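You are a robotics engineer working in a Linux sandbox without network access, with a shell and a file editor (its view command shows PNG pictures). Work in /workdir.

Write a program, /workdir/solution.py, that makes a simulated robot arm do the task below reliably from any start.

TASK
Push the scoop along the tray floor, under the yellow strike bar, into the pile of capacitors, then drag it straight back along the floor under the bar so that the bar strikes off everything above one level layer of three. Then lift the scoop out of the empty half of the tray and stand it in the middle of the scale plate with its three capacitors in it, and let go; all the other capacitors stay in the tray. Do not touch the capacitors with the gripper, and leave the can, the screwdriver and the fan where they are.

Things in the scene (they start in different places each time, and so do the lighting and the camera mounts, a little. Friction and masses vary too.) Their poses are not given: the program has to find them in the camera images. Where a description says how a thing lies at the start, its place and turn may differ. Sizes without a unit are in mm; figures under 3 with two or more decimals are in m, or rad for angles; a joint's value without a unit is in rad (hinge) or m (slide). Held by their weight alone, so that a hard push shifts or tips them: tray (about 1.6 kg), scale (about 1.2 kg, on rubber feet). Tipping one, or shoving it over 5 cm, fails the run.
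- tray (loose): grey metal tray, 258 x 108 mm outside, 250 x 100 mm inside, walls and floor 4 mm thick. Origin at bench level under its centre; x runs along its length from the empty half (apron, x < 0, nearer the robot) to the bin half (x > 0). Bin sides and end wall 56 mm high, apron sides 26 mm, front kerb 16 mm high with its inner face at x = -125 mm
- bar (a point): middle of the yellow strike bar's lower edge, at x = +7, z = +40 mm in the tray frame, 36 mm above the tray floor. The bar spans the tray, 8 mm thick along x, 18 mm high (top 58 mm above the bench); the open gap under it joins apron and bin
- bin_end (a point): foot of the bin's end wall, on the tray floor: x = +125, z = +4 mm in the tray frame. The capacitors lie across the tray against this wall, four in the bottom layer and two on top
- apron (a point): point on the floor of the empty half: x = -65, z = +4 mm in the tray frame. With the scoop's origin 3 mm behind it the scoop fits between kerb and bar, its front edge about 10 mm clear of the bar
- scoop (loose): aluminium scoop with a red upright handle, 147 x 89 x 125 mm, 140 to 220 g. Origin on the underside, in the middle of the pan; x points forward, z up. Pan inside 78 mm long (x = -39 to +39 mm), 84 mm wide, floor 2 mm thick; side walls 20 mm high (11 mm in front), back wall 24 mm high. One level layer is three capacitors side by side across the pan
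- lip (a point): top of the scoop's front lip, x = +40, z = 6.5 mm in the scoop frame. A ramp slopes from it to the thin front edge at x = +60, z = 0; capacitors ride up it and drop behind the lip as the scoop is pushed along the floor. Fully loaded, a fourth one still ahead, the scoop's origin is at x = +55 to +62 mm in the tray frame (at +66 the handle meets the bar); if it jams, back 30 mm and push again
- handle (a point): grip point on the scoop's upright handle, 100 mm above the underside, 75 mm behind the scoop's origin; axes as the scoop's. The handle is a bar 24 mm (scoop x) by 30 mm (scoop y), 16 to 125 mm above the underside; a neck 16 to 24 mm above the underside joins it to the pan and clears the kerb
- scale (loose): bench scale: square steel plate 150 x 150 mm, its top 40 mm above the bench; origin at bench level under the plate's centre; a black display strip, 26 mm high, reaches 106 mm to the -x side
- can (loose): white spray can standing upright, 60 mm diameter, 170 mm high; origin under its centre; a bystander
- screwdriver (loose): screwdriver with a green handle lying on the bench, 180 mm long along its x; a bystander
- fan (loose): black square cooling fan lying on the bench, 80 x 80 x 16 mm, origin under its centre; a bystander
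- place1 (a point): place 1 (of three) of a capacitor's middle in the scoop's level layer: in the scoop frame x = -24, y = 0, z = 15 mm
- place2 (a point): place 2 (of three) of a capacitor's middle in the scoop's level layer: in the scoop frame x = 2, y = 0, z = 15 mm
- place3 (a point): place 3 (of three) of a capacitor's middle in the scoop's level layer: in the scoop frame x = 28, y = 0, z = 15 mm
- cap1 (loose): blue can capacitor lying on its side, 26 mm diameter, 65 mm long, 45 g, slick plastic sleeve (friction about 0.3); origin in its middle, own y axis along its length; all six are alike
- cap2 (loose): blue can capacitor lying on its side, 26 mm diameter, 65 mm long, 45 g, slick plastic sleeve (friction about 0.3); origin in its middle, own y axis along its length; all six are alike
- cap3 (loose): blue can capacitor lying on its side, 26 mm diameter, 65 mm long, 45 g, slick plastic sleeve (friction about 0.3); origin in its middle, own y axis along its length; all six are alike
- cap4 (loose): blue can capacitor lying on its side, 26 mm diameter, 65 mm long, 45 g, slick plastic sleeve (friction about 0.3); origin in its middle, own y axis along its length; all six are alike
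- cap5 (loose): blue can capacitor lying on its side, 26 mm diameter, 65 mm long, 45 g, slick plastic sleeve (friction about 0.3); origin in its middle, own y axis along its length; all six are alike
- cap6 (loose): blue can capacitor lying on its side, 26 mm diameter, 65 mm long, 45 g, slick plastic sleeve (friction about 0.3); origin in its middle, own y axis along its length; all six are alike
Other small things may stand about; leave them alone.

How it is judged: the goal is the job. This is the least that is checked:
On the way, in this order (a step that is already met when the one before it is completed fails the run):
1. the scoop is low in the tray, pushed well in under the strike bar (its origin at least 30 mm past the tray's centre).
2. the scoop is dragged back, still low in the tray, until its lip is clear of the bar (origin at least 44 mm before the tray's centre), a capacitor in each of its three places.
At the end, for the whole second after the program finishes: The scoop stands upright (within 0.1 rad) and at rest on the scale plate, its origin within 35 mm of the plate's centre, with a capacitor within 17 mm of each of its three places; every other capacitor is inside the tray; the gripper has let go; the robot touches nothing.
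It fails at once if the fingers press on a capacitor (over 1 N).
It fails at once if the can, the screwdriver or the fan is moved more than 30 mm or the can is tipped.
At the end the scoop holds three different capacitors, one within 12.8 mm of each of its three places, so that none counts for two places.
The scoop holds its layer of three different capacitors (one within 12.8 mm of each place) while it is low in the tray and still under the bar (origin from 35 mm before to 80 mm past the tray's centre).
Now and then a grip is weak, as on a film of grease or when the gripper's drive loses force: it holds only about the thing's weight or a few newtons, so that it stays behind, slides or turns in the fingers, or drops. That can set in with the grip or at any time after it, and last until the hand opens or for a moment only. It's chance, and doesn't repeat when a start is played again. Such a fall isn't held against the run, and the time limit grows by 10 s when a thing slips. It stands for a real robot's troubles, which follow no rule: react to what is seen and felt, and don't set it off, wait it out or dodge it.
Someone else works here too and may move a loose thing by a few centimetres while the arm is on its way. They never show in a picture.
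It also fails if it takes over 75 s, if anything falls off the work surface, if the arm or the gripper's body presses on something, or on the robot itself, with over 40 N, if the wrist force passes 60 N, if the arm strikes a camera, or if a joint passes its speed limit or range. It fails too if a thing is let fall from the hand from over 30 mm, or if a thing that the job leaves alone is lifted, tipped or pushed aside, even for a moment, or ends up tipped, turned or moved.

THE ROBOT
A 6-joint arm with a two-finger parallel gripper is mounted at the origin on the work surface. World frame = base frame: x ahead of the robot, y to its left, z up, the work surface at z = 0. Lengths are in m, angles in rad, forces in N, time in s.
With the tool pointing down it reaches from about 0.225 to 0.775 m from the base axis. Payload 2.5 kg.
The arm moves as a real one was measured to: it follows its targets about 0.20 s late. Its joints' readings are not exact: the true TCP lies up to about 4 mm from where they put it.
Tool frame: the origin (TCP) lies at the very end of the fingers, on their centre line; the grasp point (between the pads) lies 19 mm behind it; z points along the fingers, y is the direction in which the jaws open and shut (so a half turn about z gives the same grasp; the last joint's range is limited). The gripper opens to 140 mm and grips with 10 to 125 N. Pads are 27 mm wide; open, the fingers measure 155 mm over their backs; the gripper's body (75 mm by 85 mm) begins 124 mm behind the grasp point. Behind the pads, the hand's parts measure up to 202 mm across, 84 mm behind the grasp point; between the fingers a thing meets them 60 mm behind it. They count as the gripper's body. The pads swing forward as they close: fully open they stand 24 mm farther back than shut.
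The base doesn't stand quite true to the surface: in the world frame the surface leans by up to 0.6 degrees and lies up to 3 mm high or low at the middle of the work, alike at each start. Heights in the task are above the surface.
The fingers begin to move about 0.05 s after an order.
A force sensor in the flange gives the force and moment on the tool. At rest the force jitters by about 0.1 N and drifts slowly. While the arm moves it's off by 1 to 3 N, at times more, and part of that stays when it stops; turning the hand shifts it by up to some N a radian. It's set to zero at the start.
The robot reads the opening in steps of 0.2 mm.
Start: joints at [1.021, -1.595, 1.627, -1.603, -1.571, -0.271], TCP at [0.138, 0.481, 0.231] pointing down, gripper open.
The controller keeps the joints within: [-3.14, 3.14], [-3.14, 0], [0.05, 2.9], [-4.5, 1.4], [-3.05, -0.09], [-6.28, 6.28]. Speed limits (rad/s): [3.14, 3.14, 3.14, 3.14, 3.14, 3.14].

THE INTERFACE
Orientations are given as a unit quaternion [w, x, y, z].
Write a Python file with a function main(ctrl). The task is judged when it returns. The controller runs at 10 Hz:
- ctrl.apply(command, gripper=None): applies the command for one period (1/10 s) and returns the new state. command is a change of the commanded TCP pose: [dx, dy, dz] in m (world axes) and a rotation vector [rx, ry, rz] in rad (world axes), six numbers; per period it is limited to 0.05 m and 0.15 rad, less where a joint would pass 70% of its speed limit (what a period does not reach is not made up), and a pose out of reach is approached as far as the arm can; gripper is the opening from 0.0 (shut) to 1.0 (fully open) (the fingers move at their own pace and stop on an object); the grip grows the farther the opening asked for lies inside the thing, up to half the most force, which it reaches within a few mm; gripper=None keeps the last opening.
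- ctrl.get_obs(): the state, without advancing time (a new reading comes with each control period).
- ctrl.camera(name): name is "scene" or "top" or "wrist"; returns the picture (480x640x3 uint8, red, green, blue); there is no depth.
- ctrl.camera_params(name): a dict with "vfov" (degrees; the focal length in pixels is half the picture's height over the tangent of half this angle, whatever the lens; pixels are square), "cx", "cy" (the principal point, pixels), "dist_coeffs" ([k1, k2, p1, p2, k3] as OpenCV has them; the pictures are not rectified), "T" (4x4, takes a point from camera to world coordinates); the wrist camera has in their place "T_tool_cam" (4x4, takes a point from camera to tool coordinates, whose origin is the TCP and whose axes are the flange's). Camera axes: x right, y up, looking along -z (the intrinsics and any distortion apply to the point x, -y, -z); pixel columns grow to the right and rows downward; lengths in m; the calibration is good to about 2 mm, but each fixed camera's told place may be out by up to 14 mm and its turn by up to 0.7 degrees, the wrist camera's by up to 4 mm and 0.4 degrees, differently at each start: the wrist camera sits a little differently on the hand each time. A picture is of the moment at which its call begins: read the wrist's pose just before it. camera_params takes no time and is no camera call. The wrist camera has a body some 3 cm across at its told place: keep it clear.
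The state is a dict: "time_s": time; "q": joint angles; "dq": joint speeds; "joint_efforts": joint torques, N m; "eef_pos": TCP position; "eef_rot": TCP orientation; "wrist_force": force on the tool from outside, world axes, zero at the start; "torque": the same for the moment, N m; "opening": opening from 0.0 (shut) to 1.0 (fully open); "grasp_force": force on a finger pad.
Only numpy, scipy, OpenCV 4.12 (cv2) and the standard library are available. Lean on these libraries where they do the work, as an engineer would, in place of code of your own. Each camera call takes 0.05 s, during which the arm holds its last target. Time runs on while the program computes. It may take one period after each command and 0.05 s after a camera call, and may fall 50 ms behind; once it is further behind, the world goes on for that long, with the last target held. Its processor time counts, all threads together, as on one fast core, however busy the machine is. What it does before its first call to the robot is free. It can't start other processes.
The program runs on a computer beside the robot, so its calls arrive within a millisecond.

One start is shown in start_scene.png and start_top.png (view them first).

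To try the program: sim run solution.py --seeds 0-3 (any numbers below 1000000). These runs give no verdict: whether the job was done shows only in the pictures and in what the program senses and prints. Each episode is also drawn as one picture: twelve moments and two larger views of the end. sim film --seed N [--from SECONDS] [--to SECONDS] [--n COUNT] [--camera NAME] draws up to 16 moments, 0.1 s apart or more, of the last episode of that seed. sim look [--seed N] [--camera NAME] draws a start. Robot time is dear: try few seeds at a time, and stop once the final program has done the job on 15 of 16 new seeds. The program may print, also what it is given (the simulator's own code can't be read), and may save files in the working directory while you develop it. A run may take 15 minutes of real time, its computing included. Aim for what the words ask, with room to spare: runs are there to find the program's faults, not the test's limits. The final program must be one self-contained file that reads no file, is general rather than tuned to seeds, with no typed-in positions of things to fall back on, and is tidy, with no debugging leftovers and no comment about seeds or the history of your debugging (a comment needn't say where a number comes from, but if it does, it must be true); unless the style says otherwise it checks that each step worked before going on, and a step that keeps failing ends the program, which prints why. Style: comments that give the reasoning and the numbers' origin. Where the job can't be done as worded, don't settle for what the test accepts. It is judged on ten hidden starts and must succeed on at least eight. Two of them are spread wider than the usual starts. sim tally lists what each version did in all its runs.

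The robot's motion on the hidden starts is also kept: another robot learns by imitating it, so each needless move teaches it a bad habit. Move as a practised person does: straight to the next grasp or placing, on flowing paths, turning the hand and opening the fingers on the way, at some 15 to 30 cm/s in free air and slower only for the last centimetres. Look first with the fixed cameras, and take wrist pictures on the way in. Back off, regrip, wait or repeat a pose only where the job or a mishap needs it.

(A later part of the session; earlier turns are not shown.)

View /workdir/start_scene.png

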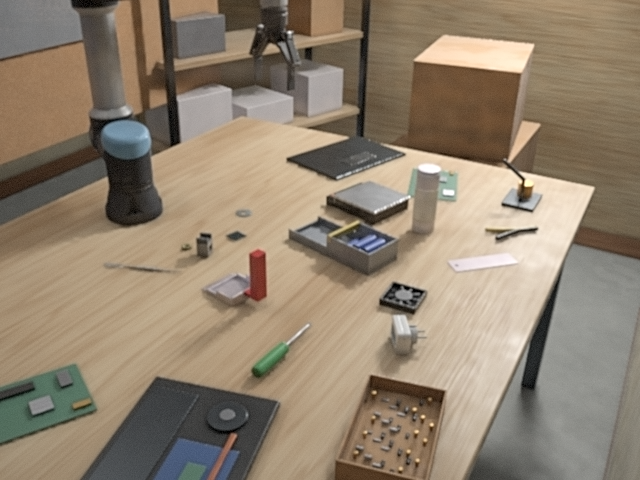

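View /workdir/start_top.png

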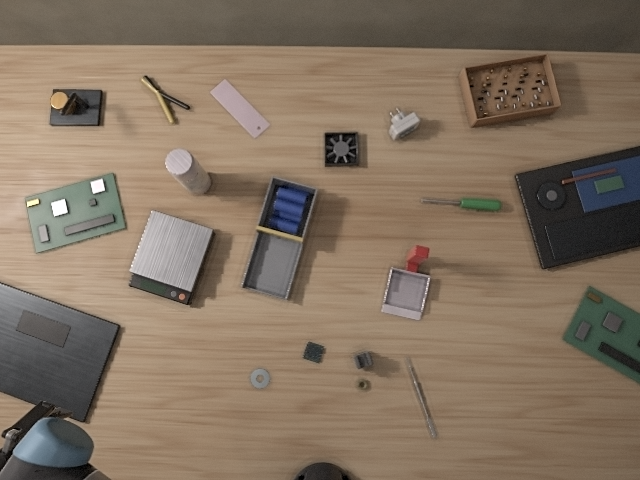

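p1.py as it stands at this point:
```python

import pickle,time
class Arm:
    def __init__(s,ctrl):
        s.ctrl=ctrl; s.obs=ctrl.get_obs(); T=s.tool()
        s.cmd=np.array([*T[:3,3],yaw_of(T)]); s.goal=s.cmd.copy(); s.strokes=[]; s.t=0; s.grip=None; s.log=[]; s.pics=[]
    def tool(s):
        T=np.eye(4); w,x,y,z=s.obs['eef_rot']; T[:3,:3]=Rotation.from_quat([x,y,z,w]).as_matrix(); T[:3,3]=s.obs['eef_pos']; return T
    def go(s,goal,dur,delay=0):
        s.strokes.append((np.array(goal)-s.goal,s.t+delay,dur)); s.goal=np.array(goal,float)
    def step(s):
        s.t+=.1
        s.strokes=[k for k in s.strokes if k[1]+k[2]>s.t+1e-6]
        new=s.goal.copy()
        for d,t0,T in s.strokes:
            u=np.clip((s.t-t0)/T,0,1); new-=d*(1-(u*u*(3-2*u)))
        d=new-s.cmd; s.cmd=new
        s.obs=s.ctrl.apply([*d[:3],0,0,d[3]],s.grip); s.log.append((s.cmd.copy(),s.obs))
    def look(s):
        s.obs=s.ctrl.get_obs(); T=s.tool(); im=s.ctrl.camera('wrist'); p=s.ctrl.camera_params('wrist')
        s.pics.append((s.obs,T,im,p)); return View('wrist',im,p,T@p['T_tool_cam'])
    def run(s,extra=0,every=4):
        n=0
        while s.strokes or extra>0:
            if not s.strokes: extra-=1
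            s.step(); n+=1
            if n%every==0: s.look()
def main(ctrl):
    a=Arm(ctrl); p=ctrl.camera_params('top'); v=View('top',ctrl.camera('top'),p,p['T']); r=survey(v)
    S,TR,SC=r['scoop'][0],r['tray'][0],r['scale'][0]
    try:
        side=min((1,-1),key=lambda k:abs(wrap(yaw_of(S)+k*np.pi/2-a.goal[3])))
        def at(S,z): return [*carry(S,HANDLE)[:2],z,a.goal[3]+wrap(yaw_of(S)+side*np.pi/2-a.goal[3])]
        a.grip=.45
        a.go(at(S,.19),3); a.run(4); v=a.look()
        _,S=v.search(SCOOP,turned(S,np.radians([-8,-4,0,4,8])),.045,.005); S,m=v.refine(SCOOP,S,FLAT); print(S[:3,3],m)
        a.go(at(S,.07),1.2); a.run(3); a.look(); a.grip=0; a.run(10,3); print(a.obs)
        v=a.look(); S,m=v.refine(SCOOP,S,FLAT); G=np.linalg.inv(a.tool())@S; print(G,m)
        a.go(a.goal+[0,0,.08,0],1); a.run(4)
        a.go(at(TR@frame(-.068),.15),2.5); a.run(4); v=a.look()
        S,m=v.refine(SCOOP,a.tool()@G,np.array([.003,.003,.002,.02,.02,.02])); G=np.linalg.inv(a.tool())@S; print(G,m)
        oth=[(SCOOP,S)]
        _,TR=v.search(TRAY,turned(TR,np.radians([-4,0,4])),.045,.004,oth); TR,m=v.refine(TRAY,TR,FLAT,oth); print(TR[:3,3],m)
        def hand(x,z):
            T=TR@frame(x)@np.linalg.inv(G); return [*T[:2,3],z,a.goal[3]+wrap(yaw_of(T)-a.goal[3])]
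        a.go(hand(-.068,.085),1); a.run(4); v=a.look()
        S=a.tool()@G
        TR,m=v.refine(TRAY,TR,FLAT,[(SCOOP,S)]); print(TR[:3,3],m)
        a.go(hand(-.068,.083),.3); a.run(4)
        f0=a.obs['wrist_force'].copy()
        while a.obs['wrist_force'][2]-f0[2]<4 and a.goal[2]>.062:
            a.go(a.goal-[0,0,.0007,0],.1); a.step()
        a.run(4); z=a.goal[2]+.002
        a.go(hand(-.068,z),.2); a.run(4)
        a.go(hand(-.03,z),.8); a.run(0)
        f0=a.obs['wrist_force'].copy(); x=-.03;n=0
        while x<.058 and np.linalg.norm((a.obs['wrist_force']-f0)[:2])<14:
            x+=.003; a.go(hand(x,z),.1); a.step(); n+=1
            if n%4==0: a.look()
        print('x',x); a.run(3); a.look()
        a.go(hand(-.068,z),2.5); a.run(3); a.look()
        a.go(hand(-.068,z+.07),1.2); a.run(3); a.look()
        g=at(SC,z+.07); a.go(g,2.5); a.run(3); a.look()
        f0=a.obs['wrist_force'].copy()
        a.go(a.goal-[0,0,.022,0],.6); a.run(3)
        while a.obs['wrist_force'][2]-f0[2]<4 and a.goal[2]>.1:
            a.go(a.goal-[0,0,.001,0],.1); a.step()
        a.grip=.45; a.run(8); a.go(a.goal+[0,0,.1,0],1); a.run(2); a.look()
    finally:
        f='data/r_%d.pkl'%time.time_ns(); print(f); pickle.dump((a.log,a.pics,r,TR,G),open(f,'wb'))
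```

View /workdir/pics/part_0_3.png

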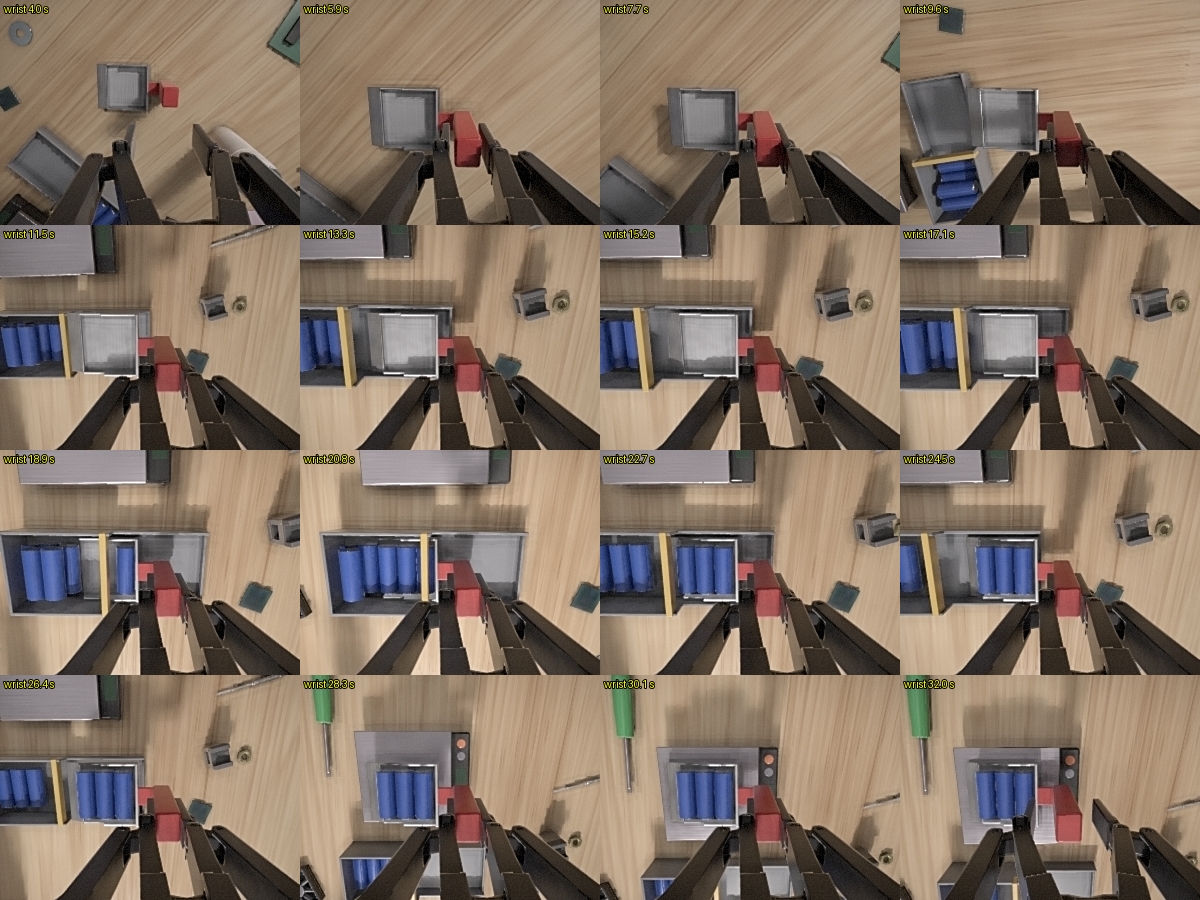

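```bash
cd /workdir; rm data/r_*; sed -i "s/pickle.dump((a.log,a.pics,/pickle.dump((a.log,[(o,T,cv2.imencode('.png',im)[1],p) for o,T,im,p in a.pics],/" p1.py; cat vision.py p1.py > proto.py; sim run proto.py --seeds 6-7 | tee log.txt | grep -v '^    [ \[{]'
cat > ren.py <<'E'
import re,os
t=open('log.txt').read()
for blk in re.split(r'(?m)^(?=seed \d+:)',t):
    m=re.match(r'seed (\d+):.*?(data/r_\d+.pkl)',blk,re.S)
    if m and os.path.exists(m[2]): os.rename(m[2],f'data/run{m[1]}.pkl')
E
python3 ren.py; python3 - <<'E'
import pickle,numpy as np
np.set_printoptions(precision=2,suppress=True,linewidth=200)
log,pics,r,TR,G=pickle.load(open('data/run6.pkl','rb'))
for c,o in log[48:]:
    print('%.2f'%o['time_s'],c[:3]*1000,(o['eef_pos']-c[:3])*1000,o['wrist_force'],o['torque'],'%.1f %.1f'%(o['grasp_force'],o['opening']*140))
E
```

```text
seed 6: ran (35.92 s, 1.02 s of it while the program computed)
  peaks (forces smoothed over 0.04 s; joint_speed as a share of its limit): {'wrist_N': 12.76, 'joint_speed': 0.34}
  printed:
    x 0.06000000000000002
    data/r_1799213415625541911.pkl
seed 7: ran (36.6 s, 0.9 s of it while the program computed)
  peaks (forces smoothed over 0.04 s; joint_speed as a share of its limit): {'wrist_N': 12.32, 'joint_speed': 0.52}
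  printed:
    x 0.06000000000000002
    data/r_1799213417406727345.pkl
seed 6 drawn, picture: /workdir/pics/film_25_6.png
seed 7 drawn, picture: /workdir/pics/film_25_7.png
2 run
5.68 [414.62 163.82  70.  ] [-0.06 -0.03  0.34] [ 2.46 -2.41  0.4 ] [-0.1  -0.09  0.09] 0.0 63.1
5.83 [414.62 163.82  70.  ] [-0.05  0.01  0.06] [ 2.35 -2.32  0.23] [-0.1  -0.08  0.1 ] 0.0 53.1
5.93 [414.62 163.82  70.  ] [0.   0.   0.03] [ 2.6  -2.34  0.41] [-0.09 -0.09  0.09] 0.0 28.1
6.03 [414.62 163.82  70.  ] [0.14 0.03 0.15] [ 2.32 -1.9   2.99] [-0.1  -0.05  0.08] 61.0 23.1
6.18 [414.62 163.82  70.  ] [ 0.16 -0.    0.18] [ 2.28 -2.23  3.03] [-0.1  -0.03  0.08] 61.0 23.1
6.28 [414.62 163.82  70.  ] [0.17 0.01 0.18] [ 2.49 -2.33  3.21] [-0.1  -0.04  0.08] 61.0 23.1
6.38 [414.62 163.82  70.  ] [0.14 0.02 0.17] [ 2.33 -2.16  3.05] [-0.1  -0.03  0.09] 61.0 23.1
6.53 [414.62 163.82  70.  ] [ 0.17 -0.    0.21] [ 2.43 -2.26  3.07] [-0.09 -0.03  0.09] 61.0 23.1
6.63 [414.62 163.82  70.  ] [0.16 0.02 0.17] [ 2.71 -2.24  2.92] [-0.1  -0.03  0.09] 61.0 23.1
6.73 [414.62 163.82  70.  ] [ 0.16 -0.    0.16] [ 2.37 -2.34  2.93] [-0.09 -0.05  0.09] 61.0 23.1
6.88 [414.62 163.82  70.  ] [0.17 0.01 0.16] [ 2.34 -1.98  3.03] [-0.11 -0.02  0.08] 61.0 23.1
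7.03 [414.62 163.82  72.24] [ 0.06  0.03 -2.02] [ 2.65 -1.82 -0.65] [-0.05 -0.21  0.07] 60.8 23.1
7.13 [414.62 163.82  78.32] [-0.16 -0.05 -7.08] [ 2.24 -2.2  -2.  ] [-0.15 -0.13  0.09] 60.8 23.1
7.23 [414.62 163.82  87.28] [ -0.23  -0.02 -12.53] [ 2.27 -2.24 -2.39] [-0.14 -0.14  0.09] 60.8 23.1
7.33 [414.62 163.82  98.16] [ -0.14  -0.   -16.95] [ 2.43 -1.95 -1.88] [-0.13 -0.14  0.08] 60.8 23.1
7.48 [414.62 163.82 110.  ] [  0.01   0.   -16.9 ] [ 2.67 -2.99 -2.28] [-0.14 -0.15  0.08] 60.8 23.1
7.58 [414.62 163.82 121.84] [ -0.03  -0.02 -20.03] [ 2.09 -2.87 -2.23] [-0.13 -0.13  0.08] 60.8 23.1
7.68 [414.62 163.82 132.72] [  0.05  -0.03 -20.49] [ 2.72 -1.91 -2.18] [-0.14 -0.14  0.08] 60.8 23.1
7.78 [414.62 163.82 141.68] [  0.15  -0.01 -18.62] [ 2.12 -1.88 -1.74] [-0.13 -0.14  0.09] 60.8 23.1
7.93 [414.62 163.82 147.76] [  0.16   0.03 -11.52] [ 2.49 -2.45 -1.34] [-0.13 -0.15  0.09] 60.8 23.1
8.03 [414.62 163.82 150.  ] [ 0.08 -0.04 -7.75] [ 2.24 -2.45 -1.99] [-0.13 -0.14  0.09] 60.8 23.1
8.13 [414.62 163.82 150.  ] [ 0.03 -0.02 -3.53] [ 2.08 -2.44 -1.46] [-0.14 -0.12  0.1 ] 60.8 23.1
8.23 [414.62 163.82 150.  ] [-0.03 -0.   -1.44] [ 2.47 -2.44 -1.8 ] [-0.13 -0.13  0.09] 60.8 23.1
8.38 [414.62 163.82 150.  ] [-0.09  0.   -0.41] [ 2.36 -2.2  -1.87] [-0.13 -0.14  0.09] 60.8 23.1
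8.48 [414.62 163.82 150.  ] [-0.11 -0.   -0.25] [ 2.43 -2.17 -1.7 ] [-0.12 -0.13  0.08] 60.8 23.1
8.58 [414.58 163.04 150.  ] [-0.07  0.69 -0.19] [ 2.39 -1.98 -1.77] [-0.12 -0.14  0.08] 60.8 23.1
8.68 [414.45 160.78 150.  ] [ 0.03  2.53 -0.13] [ 2.29 -1.82 -1.6 ] [-0.1  -0.13  0.08] 60.8 23.1
8.78 [414.25 157.18 150.  ] [ 0.15  4.79 -0.16] [ 2.47 -1.92 -1.51] [-0.1  -0.13  0.09] 60.8 23.1
8.88 [413.98 152.36 150.  ] [ 0.28  7.12 -0.12] [ 2.24 -2.06 -1.71] [-0.12 -0.12  0.1 ] 60.8 23.1
9.03 [413.64 146.45 150.  ] [ 0.36  7.93 -0.11] [ 2.79 -2.38 -1.35] [-0.12 -0.13  0.12] 60.8 23.1
9.13 [413.25 139.58 150.  ] [ 0.54 10.62 -0.1 ] [ 2.55 -2.86 -1.68] [-0.13 -0.12  0.13] 60.8 23.1
9.23 [412.82 131.88 150.  ] [ 0.64 12.69 -0.12] [ 2.89 -3.93 -1.5 ] [-0.16 -0.13  0.14] 60.8 23.1
9.33 [412.34 123.47 150.  ] [ 0.73 14.32 -0.14] [ 3.72 -3.86 -1.97] [-0.17 -0.12  0.16] 60.8 23.1
9.48 [411.84 114.48 150.  ] [ 0.71 13.09 -0.1 ] [ 3.27 -3.8  -2.  ] [-0.19 -0.13  0.18] 60.8 23.1
9.58 [411.3  105.05 150.  ] [ 0.82 15.6  -0.14] [ 3.26 -4.47 -2.06] [-0.18 -0.11  0.2 ] 60.8 23.1
9.68 [410.75  95.29 150.  ] [ 0.93 17.08 -0.12] [ 2.97 -5.32 -1.97] [-0.23 -0.09  0.21] 60.8 23.1
9.78 [410.19  85.34 150.  ] [ 1.02 17.87 -0.12] [ 2.95 -5.83 -1.29] [-0.26 -0.08  0.24] 60.8 23.1
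9.93 [409.63  75.33 150.  ] [ 0.84 15.13 -0.12] [ 2.05 -6.68 -1.28] [-0.27 -0.06  0.25] 60.8 23.1
10.03 [409.06  65.38 150.  ] [ 0.94 17.05 -0.12] [ 2.57 -7.3  -1.63] [-0.26 -0.04  0.26] 60.8 23.1
10.13 [408.51  55.63 150.  ] [ 0.99 17.72 -0.12] [ 2.16 -7.79 -1.04] [-0.3  -0.02  0.29] 60.8 23.1
10.23 [407.98  46.19 150.  ] [ 1.02 17.66 -0.13] [ 1.5  -8.78 -1.47] [-0.32 -0.01  0.31] 60.8 23.1
10.38 [407.47  37.21 150.  ] [ 0.77 14.05 -0.13] [ 0.02 -9.26 -2.2 ] [-0.32  0.04  0.33] 60.8 23.1
10.48 [407.   28.8 150. ] [ 0.83 15.   -0.11] [ 0.2  -8.37 -1.62] [-0.3   0.05  0.33] 60.8 23.1
10.58 [406.56  21.09 150.  ] [ 0.79 14.75 -0.11] [-0.34 -9.92 -1.38] [-0.33  0.07  0.33] 60.8 23.1
10.68 [406.18  14.22 150.  ] [ 0.76 13.71 -0.13] [ -0.96 -10.31  -2.58] [-0.34  0.09  0.34] 60.8 23.1
10.83 [405.84   8.31 150.  ] [ 0.47  9.86 -0.15] [ -1.57 -10.45  -1.6 ] [-0.32  0.11  0.34] 60.8 23.1
10.93 [405.57   3.49 150.  ] [ 0.42  9.49 -0.14] [ -2.64 -10.04  -1.53] [-0.32  0.13  0.34] 60.8 23.1
11.03 [405.37  -0.11 150.  ] [ 0.37  8.03 -0.12] [-2.99 -9.88 -0.91] [-0.33  0.14  0.35] 60.8 23.1
11.13 [405.24  -2.36 150.  ] [ 0.22  5.98 -0.13] [ -2.67 -10.28  -1.29] [-0.33  0.14  0.34] 60.8 23.1
11.28 [405.19  -3.14 150.  ] [ 0.03  2.52 -0.14] [ -3.33 -10.09  -1.32] [-0.33  0.14  0.32] 60.8 23.1
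11.38 [405.19  -3.14 150.  ] [-0.07  1.15 -0.16] [-3.22 -9.77 -1.57] [-0.32  0.16  0.34] 60.8 23.1
11.48 [405.19  -3.14 150.  ] [-0.12  0.49 -0.15] [-3.1  -9.86 -1.34] [-0.31  0.16  0.34] 60.8 23.1
11.58 [405.19  -3.14 150.  ] [-0.14  0.2  -0.13] [-2.91 -9.97 -1.56] [-0.29  0.15  0.32] 60.8 23.1
11.73 [405.19  -3.14 150.  ] [-0.15  0.1  -0.17] [-2.98 -9.61 -1.79] [-0.3   0.16  0.33] 60.8 23.1
11.88 [405.39  -2.84 148.18] [-0.31 -0.21  1.6 ] [-3.26 -9.7  -1.23] [-0.3   0.15  0.33] 60.8 23.1
11.98 [405.93  -2.02 143.24] [-0.69 -0.91  5.56] [-3.4  -9.97 -1.  ] [-0.3   0.16  0.34] 60.8 23.1
12.08 [406.72  -0.81 135.96] [-1.19 -1.61  9.83] [ -3.62 -10.07  -0.92] [-0.29  0.18  0.35] 60.8 23.1
12.18 [407.68   0.66 127.12] [-1.5  -2.27 13.5 ] [ -3.08 -10.    -1.03] [-0.31  0.16  0.35] 60.8 23.1
12.33 [408.73   2.26 117.5 ] [-1.56 -2.23 13.45] [ -2.94 -10.1   -0.96] [-0.31  0.18  0.35] 60.8 23.1
12.43 [409.77   3.86 107.88] [-1.73 -2.69 15.99] [-3.01 -9.99 -0.99] [-0.3   0.16  0.33] 60.8 23.1
12.53 [410.73   5.33  99.04] [-1.76 -2.75 16.34] [ -3.24 -10.14  -0.98] [-0.29  0.17  0.35] 60.8 23.1
12.63 [411.52   6.54  91.76] [-1.61 -2.48 14.86] [ -2.85 -10.57  -1.26] [-0.29  0.16  0.35] 60.8 23.1
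12.78 [412.06   7.36  86.82] [-1.17 -1.51  9.07] [ -3.36 -10.17  -1.37] [-0.29  0.16  0.34] 60.8 23.1
12.88 [412.26   7.66  85.  ] [-0.85 -0.96  6.01] [-3.64 -9.83 -1.31] [-0.28  0.16  0.34] 60.8 23.1
12.98 [412.26   7.66  85.  ] [-0.5  -0.39  2.66] [ -3.18 -10.06  -1.89] [-0.28  0.16  0.34] 60.8 23.1
13.08 [412.26   7.66  85.  ] [-0.3  -0.12  0.94] [ -2.83 -10.4   -1.94] [-0.31  0.16  0.35] 60.8 23.1
13.23 [412.26   7.66  85.  ] [-0.23  0.03  0.09] [ -2.98 -10.07  -1.47] [-0.3   0.15  0.33] 60.8 23.1
13.33 [412.26   7.66  85.  ] [-0.18  0.04 -0.04] [ -3.   -10.28  -1.51] [-0.3   0.17  0.34] 60.8 23.1
13.48 [412.25   6.64  84.48] [-0.13  0.96  0.38] [-3.18 -9.96 -1.38] [-0.3   0.15  0.34] 60.8 23.1
13.58 [412.23   4.76  83.52] [-0.13  2.42  1.07] [-3.16 -9.96 -1.25] [-0.28  0.16  0.35] 60.8 23.1
13.68 [412.23   3.75  83.  ] [-0.16  2.28  0.98] [ -3.11 -10.41  -1.44] [-0.3   0.16  0.35] 60.8 23.1
13.78 [412.23   3.75  83.  ] [-0.15  1.15  0.42] [ -3.12 -10.16  -1.37] [-0.3   0.16  0.34] 60.8 23.1
13.93 [412.23   3.75  83.  ] [-0.17  0.32 -0.01] [ -3.06 -10.08  -1.66] [-0.3   0.16  0.34] 60.8 23.1
14.03 [412.23   3.75  83.  ] [-0.19  0.14 -0.09] [-3.11 -9.99 -1.49] [-0.3   0.15  0.34] 60.8 23.1
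14.13 [412.23   3.75  83.  ] [-0.16  0.1  -0.11] [ -3.18 -10.02  -1.54] [-0.29  0.16  0.35] 60.8 23.1
14.23 [412.23   3.75  82.3 ] [-0.14  0.06  0.55] [ -3.01 -10.03  -1.63] [-0.29  0.16  0.34] 60.8 23.1
14.33 [412.23   3.75  81.6 ] [-0.15  0.06  0.92] [-3.06 -9.93 -1.63] [-0.28  0.15  0.34] 60.8 23.1
14.43 [412.23   3.75  80.9 ] [-0.16  0.06  1.06] [-2.89 -9.74 -1.54] [-0.28  0.15  0.33] 60.8 23.1
14.53 [412.23   3.75  80.2 ] [-0.16  0.06  1.13] [ -3.2  -10.09  -1.36] [-0.29  0.17  0.34] 60.8 23.1
14.63 [412.23   3.75  79.5 ] [-0.15  0.07  1.16] [-3.   -9.84 -1.33] [-0.3   0.16  0.34] 60.8 23.1
14.73 [412.23   3.75  78.8 ] [-0.17  0.05  1.15] [ -3.14 -10.12  -0.95] [-0.29  0.17  0.34] 60.8 23.1
14.83 [412.23   3.75  78.1 ] [-0.13  0.05  1.18] [ -2.95 -10.34  -1.29] [-0.3   0.15  0.33] 60.8 23.1
14.93 [412.23   3.75  77.4 ] [-0.18  0.06  1.16] [ -3.12 -10.02  -1.25] [-0.28  0.16  0.35] 60.8 23.1
15.03 [412.23   3.75  76.7 ] [-0.18  0.06  1.15] [ -2.73 -10.1   -1.22] [-0.3   0.15  0.34] 60.8 23.1
15.13 [412.23   3.75  76.  ] [-0.18  0.06  1.14] [-2.62 -9.75 -1.37] [-0.29  0.16  0.34] 60.8 23.1
15.23 [412.23   3.75  75.3 ] [-0.1   0.06  1.22] [ -3.16 -10.27   1.22] [-0.23  0.05  0.35] 61.1 23.1
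15.33 [412.23   3.75  74.6 ] [ 0.2  -0.01  1.47] [ -4.08 -10.25   4.55] [-0.14 -0.1   0.37] 61.4 23.1
15.43 [412.23   3.75  74.6 ] [ 0.52 -0.08  1.11] [-4.6  -9.68  8.44] [ 0.01 -0.25  0.37] 61.5 23.1
15.53 [412.23   3.75  74.6 ] [ 0.73 -0.1   0.91] [ -4.88 -10.1   10.55] [ 0.06 -0.28  0.4 ] 61.5 23.1
15.63 [412.23   3.75  74.6 ] [ 0.82 -0.12  0.88] [ -5.03 -10.16  11.37] [ 0.1 -0.3  0.4] 61.5 23.1
15.73 [412.23   3.75  74.6 ] [ 0.85 -0.12  0.84] [-5.43 -9.78 11.66] [ 0.12 -0.31  0.4 ] 61.5 23.1
15.88 [412.23   3.75  75.6 ] [ 0.87 -0.11 -0.12] [-3.53 -9.7   9.41] [ 0.13 -0.65  0.38] 61.5 23.1
15.98 [412.23   3.75  76.6 ] [ 0.72 -0.03 -0.92] [-1.85 -9.75  4.1 ] [-0.04 -0.89  0.33] 61.3 23.1
16.08 [412.23   3.75  76.6 ] [ 0.34 -0.   -0.5 ] [-2.55 -9.95  1.77] [-0.18 -0.36  0.33] 61.2 23.1
16.18 [412.23   3.75  76.6 ] [ 0.14  0.01 -0.19] [ -2.69 -10.01   0.37] [-0.22 -0.15  0.34] 61.1 23.1
16.33 [412.23   3.75  76.6 ] [ 0.01  0.01 -0.09] [-2.92 -9.98 -0.24] [-0.26 -0.07  0.34] 61.0 23.1
16.43 [412.23   3.75  76.6 ] [-0.    0.05 -0.03] [ -2.61 -10.05  -0.22] [-0.26 -0.05  0.33] 61.0 23.1
16.53 [413.86   3.64  76.6 ] [-1.58  0.16 -0.03] [ -3.38 -10.28   0.33] [-0.25  0.1   0.35] 61.0 23.1
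16.63 [418.15   3.37  76.6 ] [-4.98  0.4  -0.02] [ -3.37 -10.24  -0.14] [-0.24  0.12  0.35] 61.0 23.1
16.73 [424.22   2.98  76.6 ] [-8.52  0.58 -0.03] [ -3.45 -10.24  -0.62] [-0.28  0.14  0.36] 61.0 23.1
16.83 [431.19   2.54  76.6 ] [-11.09   0.71   0.01] [-3.86 -9.72 -0.3 ] [-0.25  0.14  0.37] 61.0 23.1
16.98 [438.15   2.09  76.6 ] [-10.23   0.65   0.06] [ -3.69 -10.01   0.11] [-0.23  0.08  0.35] 61.1 23.1
17.08 [444.22   1.7   76.6 ] [-10.98   0.69   0.06] [-3.67 -9.9   0.66] [-0.2   0.08  0.34] 61.1 23.1
17.18 [448.52   1.43  76.6 ] [-9.48  0.64  0.11] [-3.85 -9.73  0.69] [-0.22  0.03  0.37] 61.1 23.1
17.28 [450.15   1.33  76.6 ] [-6.02  0.39  0.11] [ -3.98 -10.03   0.99] [-0.22 -0.01  0.36] 61.1 23.1
17.43 [453.14   1.13  76.6 ] [-4.49  0.3   0.08] [-4.01 -9.64  1.57] [-0.15  0.12  0.37] 61.2 23.1
17.53 [456.14   0.94  76.6 ] [-5.02  0.36  0.14] [-3.71 -9.75  1.63] [-0.16  0.12  0.37] 61.2 23.1
17.63 [459.13   0.75  76.6 ] [-5.32  0.36  0.13] [-4.37 -9.87  1.5 ] [-0.15  0.12  0.36] 61.2 23.1
17.73 [462.12   0.56  76.6 ] [-5.42  0.36  0.13] [ -4.04 -10.08   1.76] [-0.15  0.1   0.37] 61.2 23.1
17.88 [465.12   0.37  76.6 ] [-4.44  0.3   0.21] [-3.73 -9.9   2.56] [-0.15  0.08  0.37] 61.3 23.1
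17.98 [468.11   0.18  76.6 ] [-5.02  0.37  0.15] [-4.37 -9.8   2.57] [-0.14  0.07  0.38] 61.3 23.1
18.08 [471.11  -0.01  76.6 ] [-5.28  0.37  0.18] [ -4.49 -10.09   2.41] [-0.14  0.13  0.38] 61.3 23.1
18.18 [474.1  -0.2  76.6] [-5.38  0.37  0.17] [-3.74 -9.96  2.67] [-0.13  0.07  0.36] 61.3 23.1
18.33 [477.09  -0.4   76.6 ] [-4.39  0.27  0.24] [ -4.86 -10.58   3.34] [-0.13  0.17  0.36] 61.3 23.1
18.43 [480.09  -0.59  76.6 ] [-4.99  0.33  0.22] [-4.54 -9.95  3.38] [-0.07  0.15  0.38] 61.4 23.1
18.53 [483.08  -0.78  76.6 ] [-5.25  0.33  0.22] [-4.62 -9.63  3.7 ] [-0.07  0.16  0.38] 61.4 23.1
18.63 [486.08  -0.97  76.6 ] [-5.36  0.39  0.22] [ -4.76 -10.1    3.27] [-0.07  0.16  0.37] 61.4 23.1
18.78 [489.07  -1.16  76.6 ] [-4.37  0.28  0.3 ] [ -4.45 -10.05   4.14] [-0.09  0.12  0.38] 61.4 23.1
18.88 [492.06  -1.35  76.6 ] [-4.92  0.35  0.3 ] [ -4.88 -10.     3.82] [-0.05  0.11  0.38] 61.4 23.1
18.98 [495.06  -1.54  76.6 ] [-5.2   0.36  0.25] [ -4.75 -10.07   4.36] [-0.07  0.09  0.38] 61.4 23.1
19.08 [498.05  -1.73  76.6 ] [-5.27  0.34  0.34] [-5.16 -9.93  4.77] [-0.05  0.16  0.37] 61.4 23.1
19.23 [501.04  -1.92  76.6 ] [-4.3   0.28  0.33] [-4.75 -9.91  4.19] [-0.07  0.01  0.37] 61.4 23.1
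19.33 [504.04  -2.12  76.6 ] [-4.84  0.32  0.37] [-4.8  -9.88  4.56] [-0.02  0.09  0.37] 61.4 23.1
19.43 [507.03  -2.31  76.6 ] [-5.16  0.33  0.37] [ -4.55 -10.05   5.23] [-0.02  0.14  0.38] 61.5 23.1
19.53 [510.03  -2.5   76.6 ] [-5.38  0.34  0.26] [-4.28 -9.79  3.27] [-0.16  0.02  0.35] 63.0 22.9
19.68 [513.02  -2.69  76.6 ] [-4.34  0.26  0.29] [-4.46 -9.86  4.19] [-0.17  0.12  0.36] 63.0 22.9
19.78 [516.01  -2.88  76.6 ] [-4.94  0.3   0.32] [-4.67 -9.81  4.29] [-0.15  0.19  0.34] 63.0 22.9
19.88 [519.01  -3.07  76.6 ] [-5.52  0.3   0.36] [-10.38  -9.51   8.87] [-0.02  1.77  0.29] 63.5 22.9
19.98 [522.    -3.26  76.6 ] [-5.61  0.36  0.4 ] [-10.65  -9.04   9.35] [0.01 1.79 0.32] 63.5 22.9
20.13 [525.    -3.45  76.6 ] [-4.62  0.29  0.43] [-10.44  -9.13   9.7 ] [0.02 1.81 0.32] 63.5 22.9
20.23 [527.99  -3.64  76.6 ] [-5.21  0.32  0.46] [-10.72  -9.35   9.99] [0.02 1.83 0.33] 63.5 22.9
20.33 [530.98  -3.84  76.6 ] [-5.47  0.35  0.45] [-10.77  -9.38   9.59] [0.01 1.81 0.34] 63.5 22.9
20.43 [533.98  -4.03  76.6 ] [-5.59  0.32  0.47] [-10.67  -9.26   9.98] [0.02 1.81 0.34] 63.5 22.9
20.58 [536.97  -4.22  76.6 ] [-4.63  0.29  0.48] [-10.74  -9.52  10.63] [0.01 1.82 0.34] 63.6 22.9
20.68 [539.97  -4.41  76.6 ] [-5.2   0.36  0.47] [-11.    -9.18   9.85] [0.02 1.83 0.33] 63.6 22.9
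20.78 [539.97  -4.41  76.6 ] [-2.57  0.16  0.54] [-10.31  -9.42  10.24] [0.   1.65 0.34] 63.5 22.9
20.88 [539.97  -4.41  76.6 ] [-1.03  0.06  0.51] [-10.42  -9.58  10.39] [0.   1.7  0.34] 63.6 22.9
20.98 [539.97  -4.41  76.6 ] [-0.4   0.01  0.51] [-10.75  -9.54  10.28] [0.   1.76 0.35] 63.6 22.9
21.13 [539.37  -4.37  76.6 ] [ 0.47 -0.02  0.53] [-10.58  -9.52  10.1 ] [-0.01  1.74  0.35] 63.6 22.9
21.23 [537.64  -4.26  76.6 ] [ 2.07 -0.16  0.52] [-6.35 -9.98  6.19] [-0.12  0.5   0.29] 63.2 22.9
21.33 [534.89  -4.08  76.6 ] [ 4.11 -0.28  0.44] [ -2.16 -10.04   2.66] [-0.21 -0.74  0.34] 62.8 22.9
21.43 [531.2   -3.85  76.6 ] [ 5.91 -0.38  0.41] [-2.17 -9.87  2.76] [-0.2  -0.75  0.33] 62.8 22.9
21.58 [526.68  -3.56  76.6 ] [ 6.51 -0.42  0.34] [ -1.89 -10.24   2.1 ] [-0.19 -0.67  0.32] 62.9 22.9
21.68 [521.42  -3.23  76.6 ] [ 8.58 -0.57  0.35] [-1.54 -9.71  1.97] [-0.19 -0.64  0.32] 62.9 22.9
21.78 [515.53  -2.85  76.6 ] [10.1  -0.67  0.3 ] [-1.81 -9.98  2.07] [-0.2  -0.6   0.33] 62.8 22.9
21.88 [509.1   -2.44  76.6 ] [11.33 -0.74  0.28] [ -1.91 -10.13   2.  ] [-0.19 -0.53  0.33] 62.8 22.9
22.03 [502.22  -2.    76.6 ] [10.29 -0.64  0.25] [-2.07 -9.91  1.13] [-0.21 -0.5   0.33] 62.8 22.9
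22.13 [495.    -1.54  76.6 ] [12.21 -0.78  0.25] [ -2.17 -10.09   1.2 ] [-0.23 -0.48  0.33] 62.8 22.9
22.23 [487.54  -1.06  76.6 ] [13.27 -0.84  0.18] [ -2.67 -10.11   0.62] [-0.34 -0.33  0.34] 64.1 22.9
22.33 [479.93  -0.58  76.6 ] [13.84 -0.89  0.15] [-3.19 -9.74  0.03] [-0.3  -0.31  0.34] 64.0 22.9
22.48 [472.27  -0.09  76.6 ] [11.69 -0.74  0.14] [-2.45 -9.85 -0.59] [-0.31 -0.25  0.34] 64.0 22.9
22.58 [464.65   0.4   76.6 ] [13.12 -0.89  0.11] [-2.25 -9.97 -0.79] [-0.31 -0.23  0.34] 64.0 22.9
22.68 [457.19   0.88  76.6 ] [13.59 -0.89  0.05] [-2.52 -9.58 -1.47] [-0.31 -0.16  0.34] 64.0 22.9
22.78 [449.97   1.34  76.6 ] [13.48 -0.85  0.03] [-2.18 -9.95 -0.86] [-0.31 -0.09  0.34] 63.9 22.9
22.93 [443.1    1.78  76.6 ] [10.71 -0.64  0.01] [-2.68 -9.99 -1.48] [-0.31 -0.03  0.35] 63.9 22.9
23.03 [436.66   2.19  76.6 ] [11.37 -0.72 -0.02] [ -2.56 -10.42  -1.52] [-0.32 -0.01  0.34] 63.9 22.9
23.13 [430.77   2.56  76.6 ] [11.13 -0.71 -0.05] [ -2.91 -10.21  -2.13] [-0.31  0.04  0.34] 63.9 22.9
23.23 [425.51   2.9   76.6 ] [10.3  -0.64 -0.1 ] [ -2.4  -10.31  -1.95] [-0.29  0.1   0.34] 63.8 22.9
23.38 [420.99   3.19  76.6 ] [ 7.34 -0.45 -0.11] [-2.97 -9.97 -2.21] [-0.29  0.15  0.33] 63.8 22.9
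23.48 [417.3    3.42  76.6 ] [ 7.02 -0.41 -0.13] [-0.86 -9.6  -4.68] [-0.25 -0.71  0.21] 63.5 22.9
23.58 [414.55   3.6   76.6 ] [ 6.5  -0.52  0.14] [  1.11 -10.92  -2.34] [-0.66 -1.37  0.16] 63.7 22.9
23.68 [412.82   3.71  76.6 ] [ 4.91 -0.38  0.13] [  1.2  -10.64  -2.79] [-0.49 -1.38  0.33] 63.7 22.9
23.83 [412.23   3.75  76.6 ] [ 2.32 -0.16  0.16] [  1.   -10.25  -2.87] [-0.44 -1.46  0.32] 63.7 22.9
23.93 [412.23   3.75  76.6 ] [ 1.31 -0.11  0.18] [  1.45 -10.55  -2.92] [-0.45 -1.48  0.34] 63.7 22.9
24.03 [412.23   3.75  76.6 ] [ 0.76 -0.06  0.15] [  1.47 -10.33  -2.66] [-0.45 -1.51  0.33] 63.7 22.9
24.13 [412.23   3.75  76.6 ] [ 0.53 -0.05  0.11] [  1.61 -10.39  -2.69] [-0.44 -1.53  0.34] 63.7 22.9
24.33 [412.23   3.75  77.98] [ 0.38 -0.03 -1.2 ] [  1.42 -10.71  -3.83] [-0.48 -1.41  0.33] 63.7 22.9
24.43 [412.23   3.75  81.79] [ 0.28 -0.   -4.32] [  1.11 -10.59  -4.28] [-0.39 -1.42  0.33] 63.7 22.9
24.53 [412.23   3.75  87.54] [ 0.25  0.03 -7.83] [  0.99 -10.16  -4.  ] [-0.38 -1.42  0.34] 63.7 22.9
24.63 [412.23   3.75  94.75] [  0.24   0.03 -10.98] [ 0.63 -9.57 -3.94] [-0.38 -1.32  0.33] 63.7 22.9
24.78 [412.23   3.75 102.93] [ -0.24   0.07 -11.65] [ -3.72 -10.22  -3.38] [-0.3   0.27  0.34] 63.7 22.9
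24.88 [412.23   3.75 111.6 ] [ -0.28   0.06 -14.4 ] [ -2.71 -10.2   -3.67] [-0.3   0.24  0.33] 63.7 22.9
24.98 [412.23   3.75 120.27] [ -0.22   0.08 -15.65] [ -2.82 -10.33  -3.35] [-0.29  0.24  0.34] 63.7 22.9
25.08 [412.23   3.75 128.45] [ -0.14   0.03 -15.64] [-2.63 -9.64 -3.32] [-0.29  0.23  0.34] 63.7 22.9
25.23 [412.23   3.75 135.66] [ -0.11   0.04 -11.9 ] [-3.16 -9.69 -3.08] [-0.31  0.25  0.34] 63.7 22.9
25.33 [412.23   3.75 141.41] [ -0.2    0.03 -11.55] [ -2.83 -10.24  -2.62] [-0.3   0.23  0.33] 63.7 22.9
25.43 [412.23   3.75 145.22] [-0.18  0.05 -9.36] [-2.91 -9.58 -2.81] [-0.29  0.23  0.33] 63.7 22.9
25.53 [412.23   3.75 146.6 ] [-0.16  0.04 -5.83] [ -2.4  -10.19  -3.27] [-0.3   0.22  0.33] 63.7 22.9
25.68 [412.23   3.75 146.6 ] [-0.14  0.03 -1.75] [ -3.04 -10.1   -2.91] [-0.3   0.24  0.34] 63.7 22.9
25.78 [412.23   3.75 146.6 ] [-0.22  0.07 -0.83] [-2.86 -9.93 -3.15] [-0.3   0.24  0.34] 63.7 22.9
25.88 [412.23   3.75 146.6 ] [-0.25  0.08 -0.48] [ -2.97 -10.18  -2.98] [-0.29  0.24  0.34] 63.7 22.9
26.03 [411.79   2.25 146.6 ] [ 0.14  1.49 -0.31] [-3.14 -9.87 -3.03] [-0.27  0.24  0.34] 63.7 22.9
26.13 [410.53  -2.07 146.6 ] [ 1.18  4.99 -0.26] [-3.05 -9.61 -3.09] [-0.24  0.22  0.34] 63.7 22.9
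26.23 [408.52  -8.97 146.6 ] [ 2.43  9.32 -0.26] [-2.63 -9.43 -3.  ] [-0.21  0.22  0.32] 63.7 22.9
26.33 [405.84 -18.21 146.6 ] [ 3.74 13.68 -0.25] [-2.68 -9.13 -3.29] [-0.21  0.23  0.34] 63.7 22.9
26.48 [402.54 -29.53 146.6 ] [ 4.25 15.32 -0.25] [-3.12 -9.69 -3.04] [-0.23  0.22  0.34] 63.7 22.9
26.58 [398.71 -42.7  146.6 ] [ 5.8  20.49 -0.24] [-2.18 -9.15 -2.87] [-0.19  0.22  0.34] 63.7 22.9
26.68 [394.41 -57.47 146.6 ] [ 7.03 24.43 -0.24] [-2.75 -8.99 -2.88] [-0.19  0.23  0.33] 63.7 22.9
26.78 [389.72 -73.58 146.6 ] [ 8.03 27.56 -0.25] [-2.89 -8.78 -2.23] [-0.23  0.24  0.33] 63.7 22.9
26.93 [384.7  -90.81 146.6 ] [ 7.39 25.12 -0.23] [-2.91 -9.59 -3.3 ] [-0.24  0.23  0.35] 63.7 22.9
27.03 [ 379.44 -108.89  146.6 ] [ 8.81 29.95 -0.24] [-2.95 -9.46 -2.88] [-0.21  0.24  0.36] 63.7 22.9
27.13 [ 374.   -127.59  146.6 ] [ 9.76 32.76 -0.23] [-2.05 -8.97 -2.96] [-0.24  0.22  0.34] 63.7 22.9
27.23 [ 368.45 -146.66  146.6 ] [10.32 34.34 -0.22] [ -3.04 -10.21  -2.77] [-0.26  0.24  0.34] 63.7 22.9
27.38 [ 362.86 -165.85  146.6 ] [ 8.7  29.05 -0.24] [-3.5  -9.77 -2.89] [-0.25  0.23  0.33] 63.7 22.9
27.48 [ 357.31 -184.91  146.6 ] [ 9.82 32.81 -0.27] [-2.6  -9.58 -3.32] [-0.24  0.21  0.33] 63.7 22.9
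27.58 [ 351.87 -203.61  146.6 ] [10.26 34.11 -0.22] [-2.53 -9.63 -3.53] [-0.28  0.24  0.34] 63.7 22.9
27.68 [ 346.6  -221.69  146.6 ] [10.31 34.   -0.2 ] [-2.16 -9.88 -3.12] [-0.31  0.24  0.34] 63.7 22.9
27.83 [ 341.59 -238.92  146.6 ] [ 8.13 27.06 -0.24] [-3.18 -9.75 -2.91] [-0.29  0.24  0.34] 63.7 22.9
27.93 [ 336.9  -255.03  146.6 ] [ 8.61 28.92 -0.23] [ -2.34 -10.31  -3.22] [-0.28  0.23  0.34] 63.7 22.9
28.03 [ 332.6 -269.8  146.6] [ 8.48 28.41 -0.21] [ -2.24 -10.28  -3.69] [-0.33  0.24  0.34] 63.7 22.9
28.13 [ 328.77 -282.97  146.6 ] [ 7.88 26.44 -0.17] [-2.92 -9.21 -2.88] [-0.34  0.24  0.33] 63.7 22.9
28.28 [ 325.47 -294.29  146.6 ] [ 5.59 19.   -0.22] [ -2.47 -10.15  -3.04] [-0.33  0.24  0.33] 63.7 22.9
28.38 [ 322.78 -303.53  146.6 ] [ 5.28 18.24 -0.22] [ -2.3  -10.36  -3.  ] [-0.35  0.23  0.33] 63.7 22.9
28.48 [ 320.77 -310.43  146.6 ] [ 4.47 15.51 -0.24] [-2.22 -9.74 -2.95] [-0.36  0.24  0.33] 63.7 22.9
28.58 [ 319.52 -314.75  146.6 ] [ 3.26 11.54 -0.24] [ -2.64 -10.54  -2.91] [-0.39  0.24  0.33] 63.7 22.9
28.73 [ 319.08 -316.25  146.6 ] [ 1.26  4.93 -0.23] [ -2.89 -10.14  -3.72] [-0.38  0.25  0.34] 63.7 22.9
28.83 [ 319.08 -316.25  146.6 ] [ 0.41  2.26 -0.28] [ -2.51 -10.21  -3.35] [-0.37  0.26  0.34] 63.7 22.9
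28.93 [ 319.08 -316.25  146.6 ] [ 0.06  0.99 -0.26] [-2.96 -9.67 -3.23] [-0.35  0.24  0.34] 63.7 22.9
29.03 [ 319.08 -316.25  146.6 ] [-0.06  0.5  -0.26] [ -2.49 -10.08  -3.06] [-0.34  0.24  0.35] 63.7 22.9
29.23 [ 319.08 -316.25  144.97] [-0.14  0.22  1.28] [ -2.67 -10.22  -2.85] [-0.33  0.24  0.35] 63.7 22.9
29.33 [ 319.08 -316.25  140.9 ] [-0.15  0.16  4.52] [-2.82 -9.8  -2.82] [-0.32  0.24  0.34] 63.7 22.9
29.43 [ 319.08 -316.25  135.6 ] [-0.13  0.15  7.38] [-2.46 -9.91 -2.31] [-0.32  0.24  0.34] 63.7 22.9
29.53 [ 319.08 -316.25  130.3 ] [-0.14  0.12  8.73] [-2.5  -9.95 -2.44] [-0.33  0.24  0.34] 63.7 22.9
29.68 [ 319.08 -316.25  126.23] [-0.17  0.18  6.47] [ -2.74 -10.06  -2.96] [-0.32  0.25  0.34] 63.7 22.9
29.78 [ 319.08 -316.25  124.6 ] [-0.17  0.17  4.64] [ -2.51 -10.26  -2.72] [-0.31  0.27  0.35] 63.7 22.9
29.88 [ 319.08 -316.25  124.6 ] [-0.19  0.22  1.98] [-2.79 -9.58 -2.98] [-0.31  0.26  0.34] 63.7 22.9
29.98 [ 319.08 -316.25  124.6 ] [-0.2   0.23  0.59] [-2.65 -9.73 -2.62] [-0.31  0.26  0.34] 63.7 22.9
30.13 [ 319.08 -316.25  124.6 ] [-0.17  0.21 -0.07] [-2.71 -9.71 -2.79] [-0.3   0.26  0.33] 63.7 22.9
30.23 [ 319.08 -316.25  123.6 ] [-0.18  0.16  0.79] [-2.76 -9.67 -2.53] [-0.31  0.26  0.34] 63.7 22.9
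30.33 [ 319.08 -316.25  122.6 ] [-0.18  0.15  1.29] [ -2.56 -10.03  -2.55] [-0.31  0.23  0.33] 63.7 22.9
30.43 [ 319.08 -316.25  121.6 ] [-0.18  0.19  1.47] [-2.88 -9.82 -2.7 ] [-0.31  0.25  0.33] 63.7 22.9
30.53 [ 319.08 -316.25  120.6 ] [-0.17  0.18  1.58] [-2.37 -9.81 -2.7 ] [-0.31  0.25  0.34] 63.7 22.9
30.63 [ 319.08 -316.25  119.6 ] [-0.16  0.2   1.58] [ -2.88 -10.3   -2.7 ] [-0.34  0.26  0.34] 63.7 22.9
30.73 [ 319.08 -316.25  118.6 ] [-0.2   0.21  1.57] [-2.43 -9.95 -2.85] [-0.32  0.24  0.34] 63.7 22.9
30.83 [ 319.08 -316.25  117.6 ] [-0.17  0.19  1.62] [-2.53 -9.83 -2.72] [-0.31  0.24  0.34] 63.7 22.9
30.93 [ 319.08 -316.25  116.6 ] [-0.17  0.21  1.56] [-2.69 -9.82 -2.35] [-0.33  0.25  0.34] 63.7 22.9
31.03 [ 319.08 -316.25  115.6 ] [-0.16  0.2   1.61] [-2.63 -9.92 -2.6 ] [-0.32  0.26  0.34] 63.7 22.9
31.13 [ 319.08 -316.25  114.6 ] [-0.18  0.2   1.59] [ -3.01 -10.2   -2.81] [-0.32  0.26  0.35] 63.7 22.9
31.23 [ 319.08 -316.25  113.6 ] [-0.17  0.21  1.61] [ -2.79 -10.01  -2.85] [-0.32  0.26  0.34] 63.7 22.9
31.33 [ 319.08 -316.25  112.6 ] [-0.19  0.15  1.62] [-2.99 -9.89 -1.89] [-0.3   0.18  0.36] 63.8 22.9
31.43 [ 319.08 -316.25  111.6 ] [ 0.02 -0.06  1.9 ] [-3.72 -9.35  3.59] [-0.29 -0.09  0.38] 64.2 22.9
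31.53 [ 319.08 -316.25  111.6 ] [ 0.08 -0.12  1.1 ] [ -3.37 -10.15   0.04] [-0.27  0.11  0.35] 0.0 32.8
31.63 [ 319.08 -316.25  111.6 ] [-0.04  0.    0.39] [ -2.88 -10.09   0.31] [-0.31  0.08  0.35] 0.0 57.7
31.73 [ 319.08 -316.25  111.6 ] [-0.03  0.    0.12] [ -3.18 -10.11   0.08] [-0.31  0.08  0.35] 0.0 63.1
31.83 [ 319.08 -316.25  111.6 ] [-0.06 -0.01  0.04] [-3.13 -9.84 -0.21] [-0.32  0.08  0.36] 0.0 63.1
31.98 [ 319.08 -316.25  111.6 ] [-0.03 -0.01  0.02] [-3.08 -9.8  -0.  ] [-0.32  0.08  0.35] 0.0 63.1
32.08 [ 319.08 -316.25  111.6 ] [-0.01  0.03 -0.  ] [ -3.2  -10.32   0.05] [-0.31  0.08  0.35] 0.0 63.1
32.18 [ 319.08 -316.25  111.6 ] [-0.04  0.03 -0.05] [-2.9  -9.97  0.08] [-0.32  0.08  0.36] 0.0 63.1
32.28 [ 319.08 -316.25  111.6 ] [-0.04  0.02 -0.  ] [ -2.94 -10.17  -0.07] [-0.31  0.08  0.34] 0.0 63.1
32.43 [ 319.08 -316.25  114.4 ] [-0.06  0.05 -2.67] [-2.92 -9.95 -0.24] [-0.3   0.08  0.35] 0.0 63.1
32.53 [ 319.08 -316.25  122.  ] [-0.06  0.08 -8.77] [ -2.81 -10.08  -0.43] [-0.3   0.07  0.34] 0.0 63.1
32.63 [ 319.08 -316.25  133.2 ] [ -0.08   0.1  -15.48] [-2.61 -9.56 -0.37] [-0.31  0.06  0.35] 0.0 63.1
32.73 [ 319.08 -316.25  146.8 ] [ -0.02   0.03 -21.09] [-2.94 -9.34 -0.93] [-0.31  0.06  0.34] 0.0 63.1
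32.88 [ 319.08 -316.25  161.6 ] [  0.09  -0.17 -20.95] [-2.86 -9.56 -0.81] [-0.32  0.06  0.35] 0.0 63.1
32.98 [ 319.08 -316.25  176.4 ] [  0.04  -0.13 -24.9 ] [-2.71 -9.73 -0.54] [-0.32  0.06  0.35] 0.0 63.1
33.08 [ 319.08 -316.25  190.  ] [  0.12  -0.23 -25.44] [ -1.9  -10.09   0.3 ] [-0.32  0.05  0.34] 0.0 63.1
33.18 [ 319.08 -316.25  201.2 ] [  0.14  -0.28 -23.11] [-2.99 -9.87  0.32] [-0.32  0.07  0.35] 0.0 63.1
33.33 [ 319.08 -316.25  208.8 ] [  0.13  -0.33 -14.27] [ -2.79 -10.01   0.2 ] [-0.32  0.05  0.34] 0.0 63.1
33.43 [ 319.08 -316.25  211.6 ] [ 0.08 -0.16 -9.54] [ -2.63 -10.45   0.21] [-0.32  0.05  0.35] 0.0 63.1
33.53 [ 319.08 -316.25  211.6 ] [ 0.05 -0.17 -4.22] [-2.42 -9.92  0.11] [-0.31  0.06  0.35] 0.0 63.1
33.63 [ 319.08 -316.25  211.6 ] [ 0.03 -0.08 -1.65] [ -3.05 -10.01   0.11] [-0.32  0.07  0.34] 0.0 63.1
```

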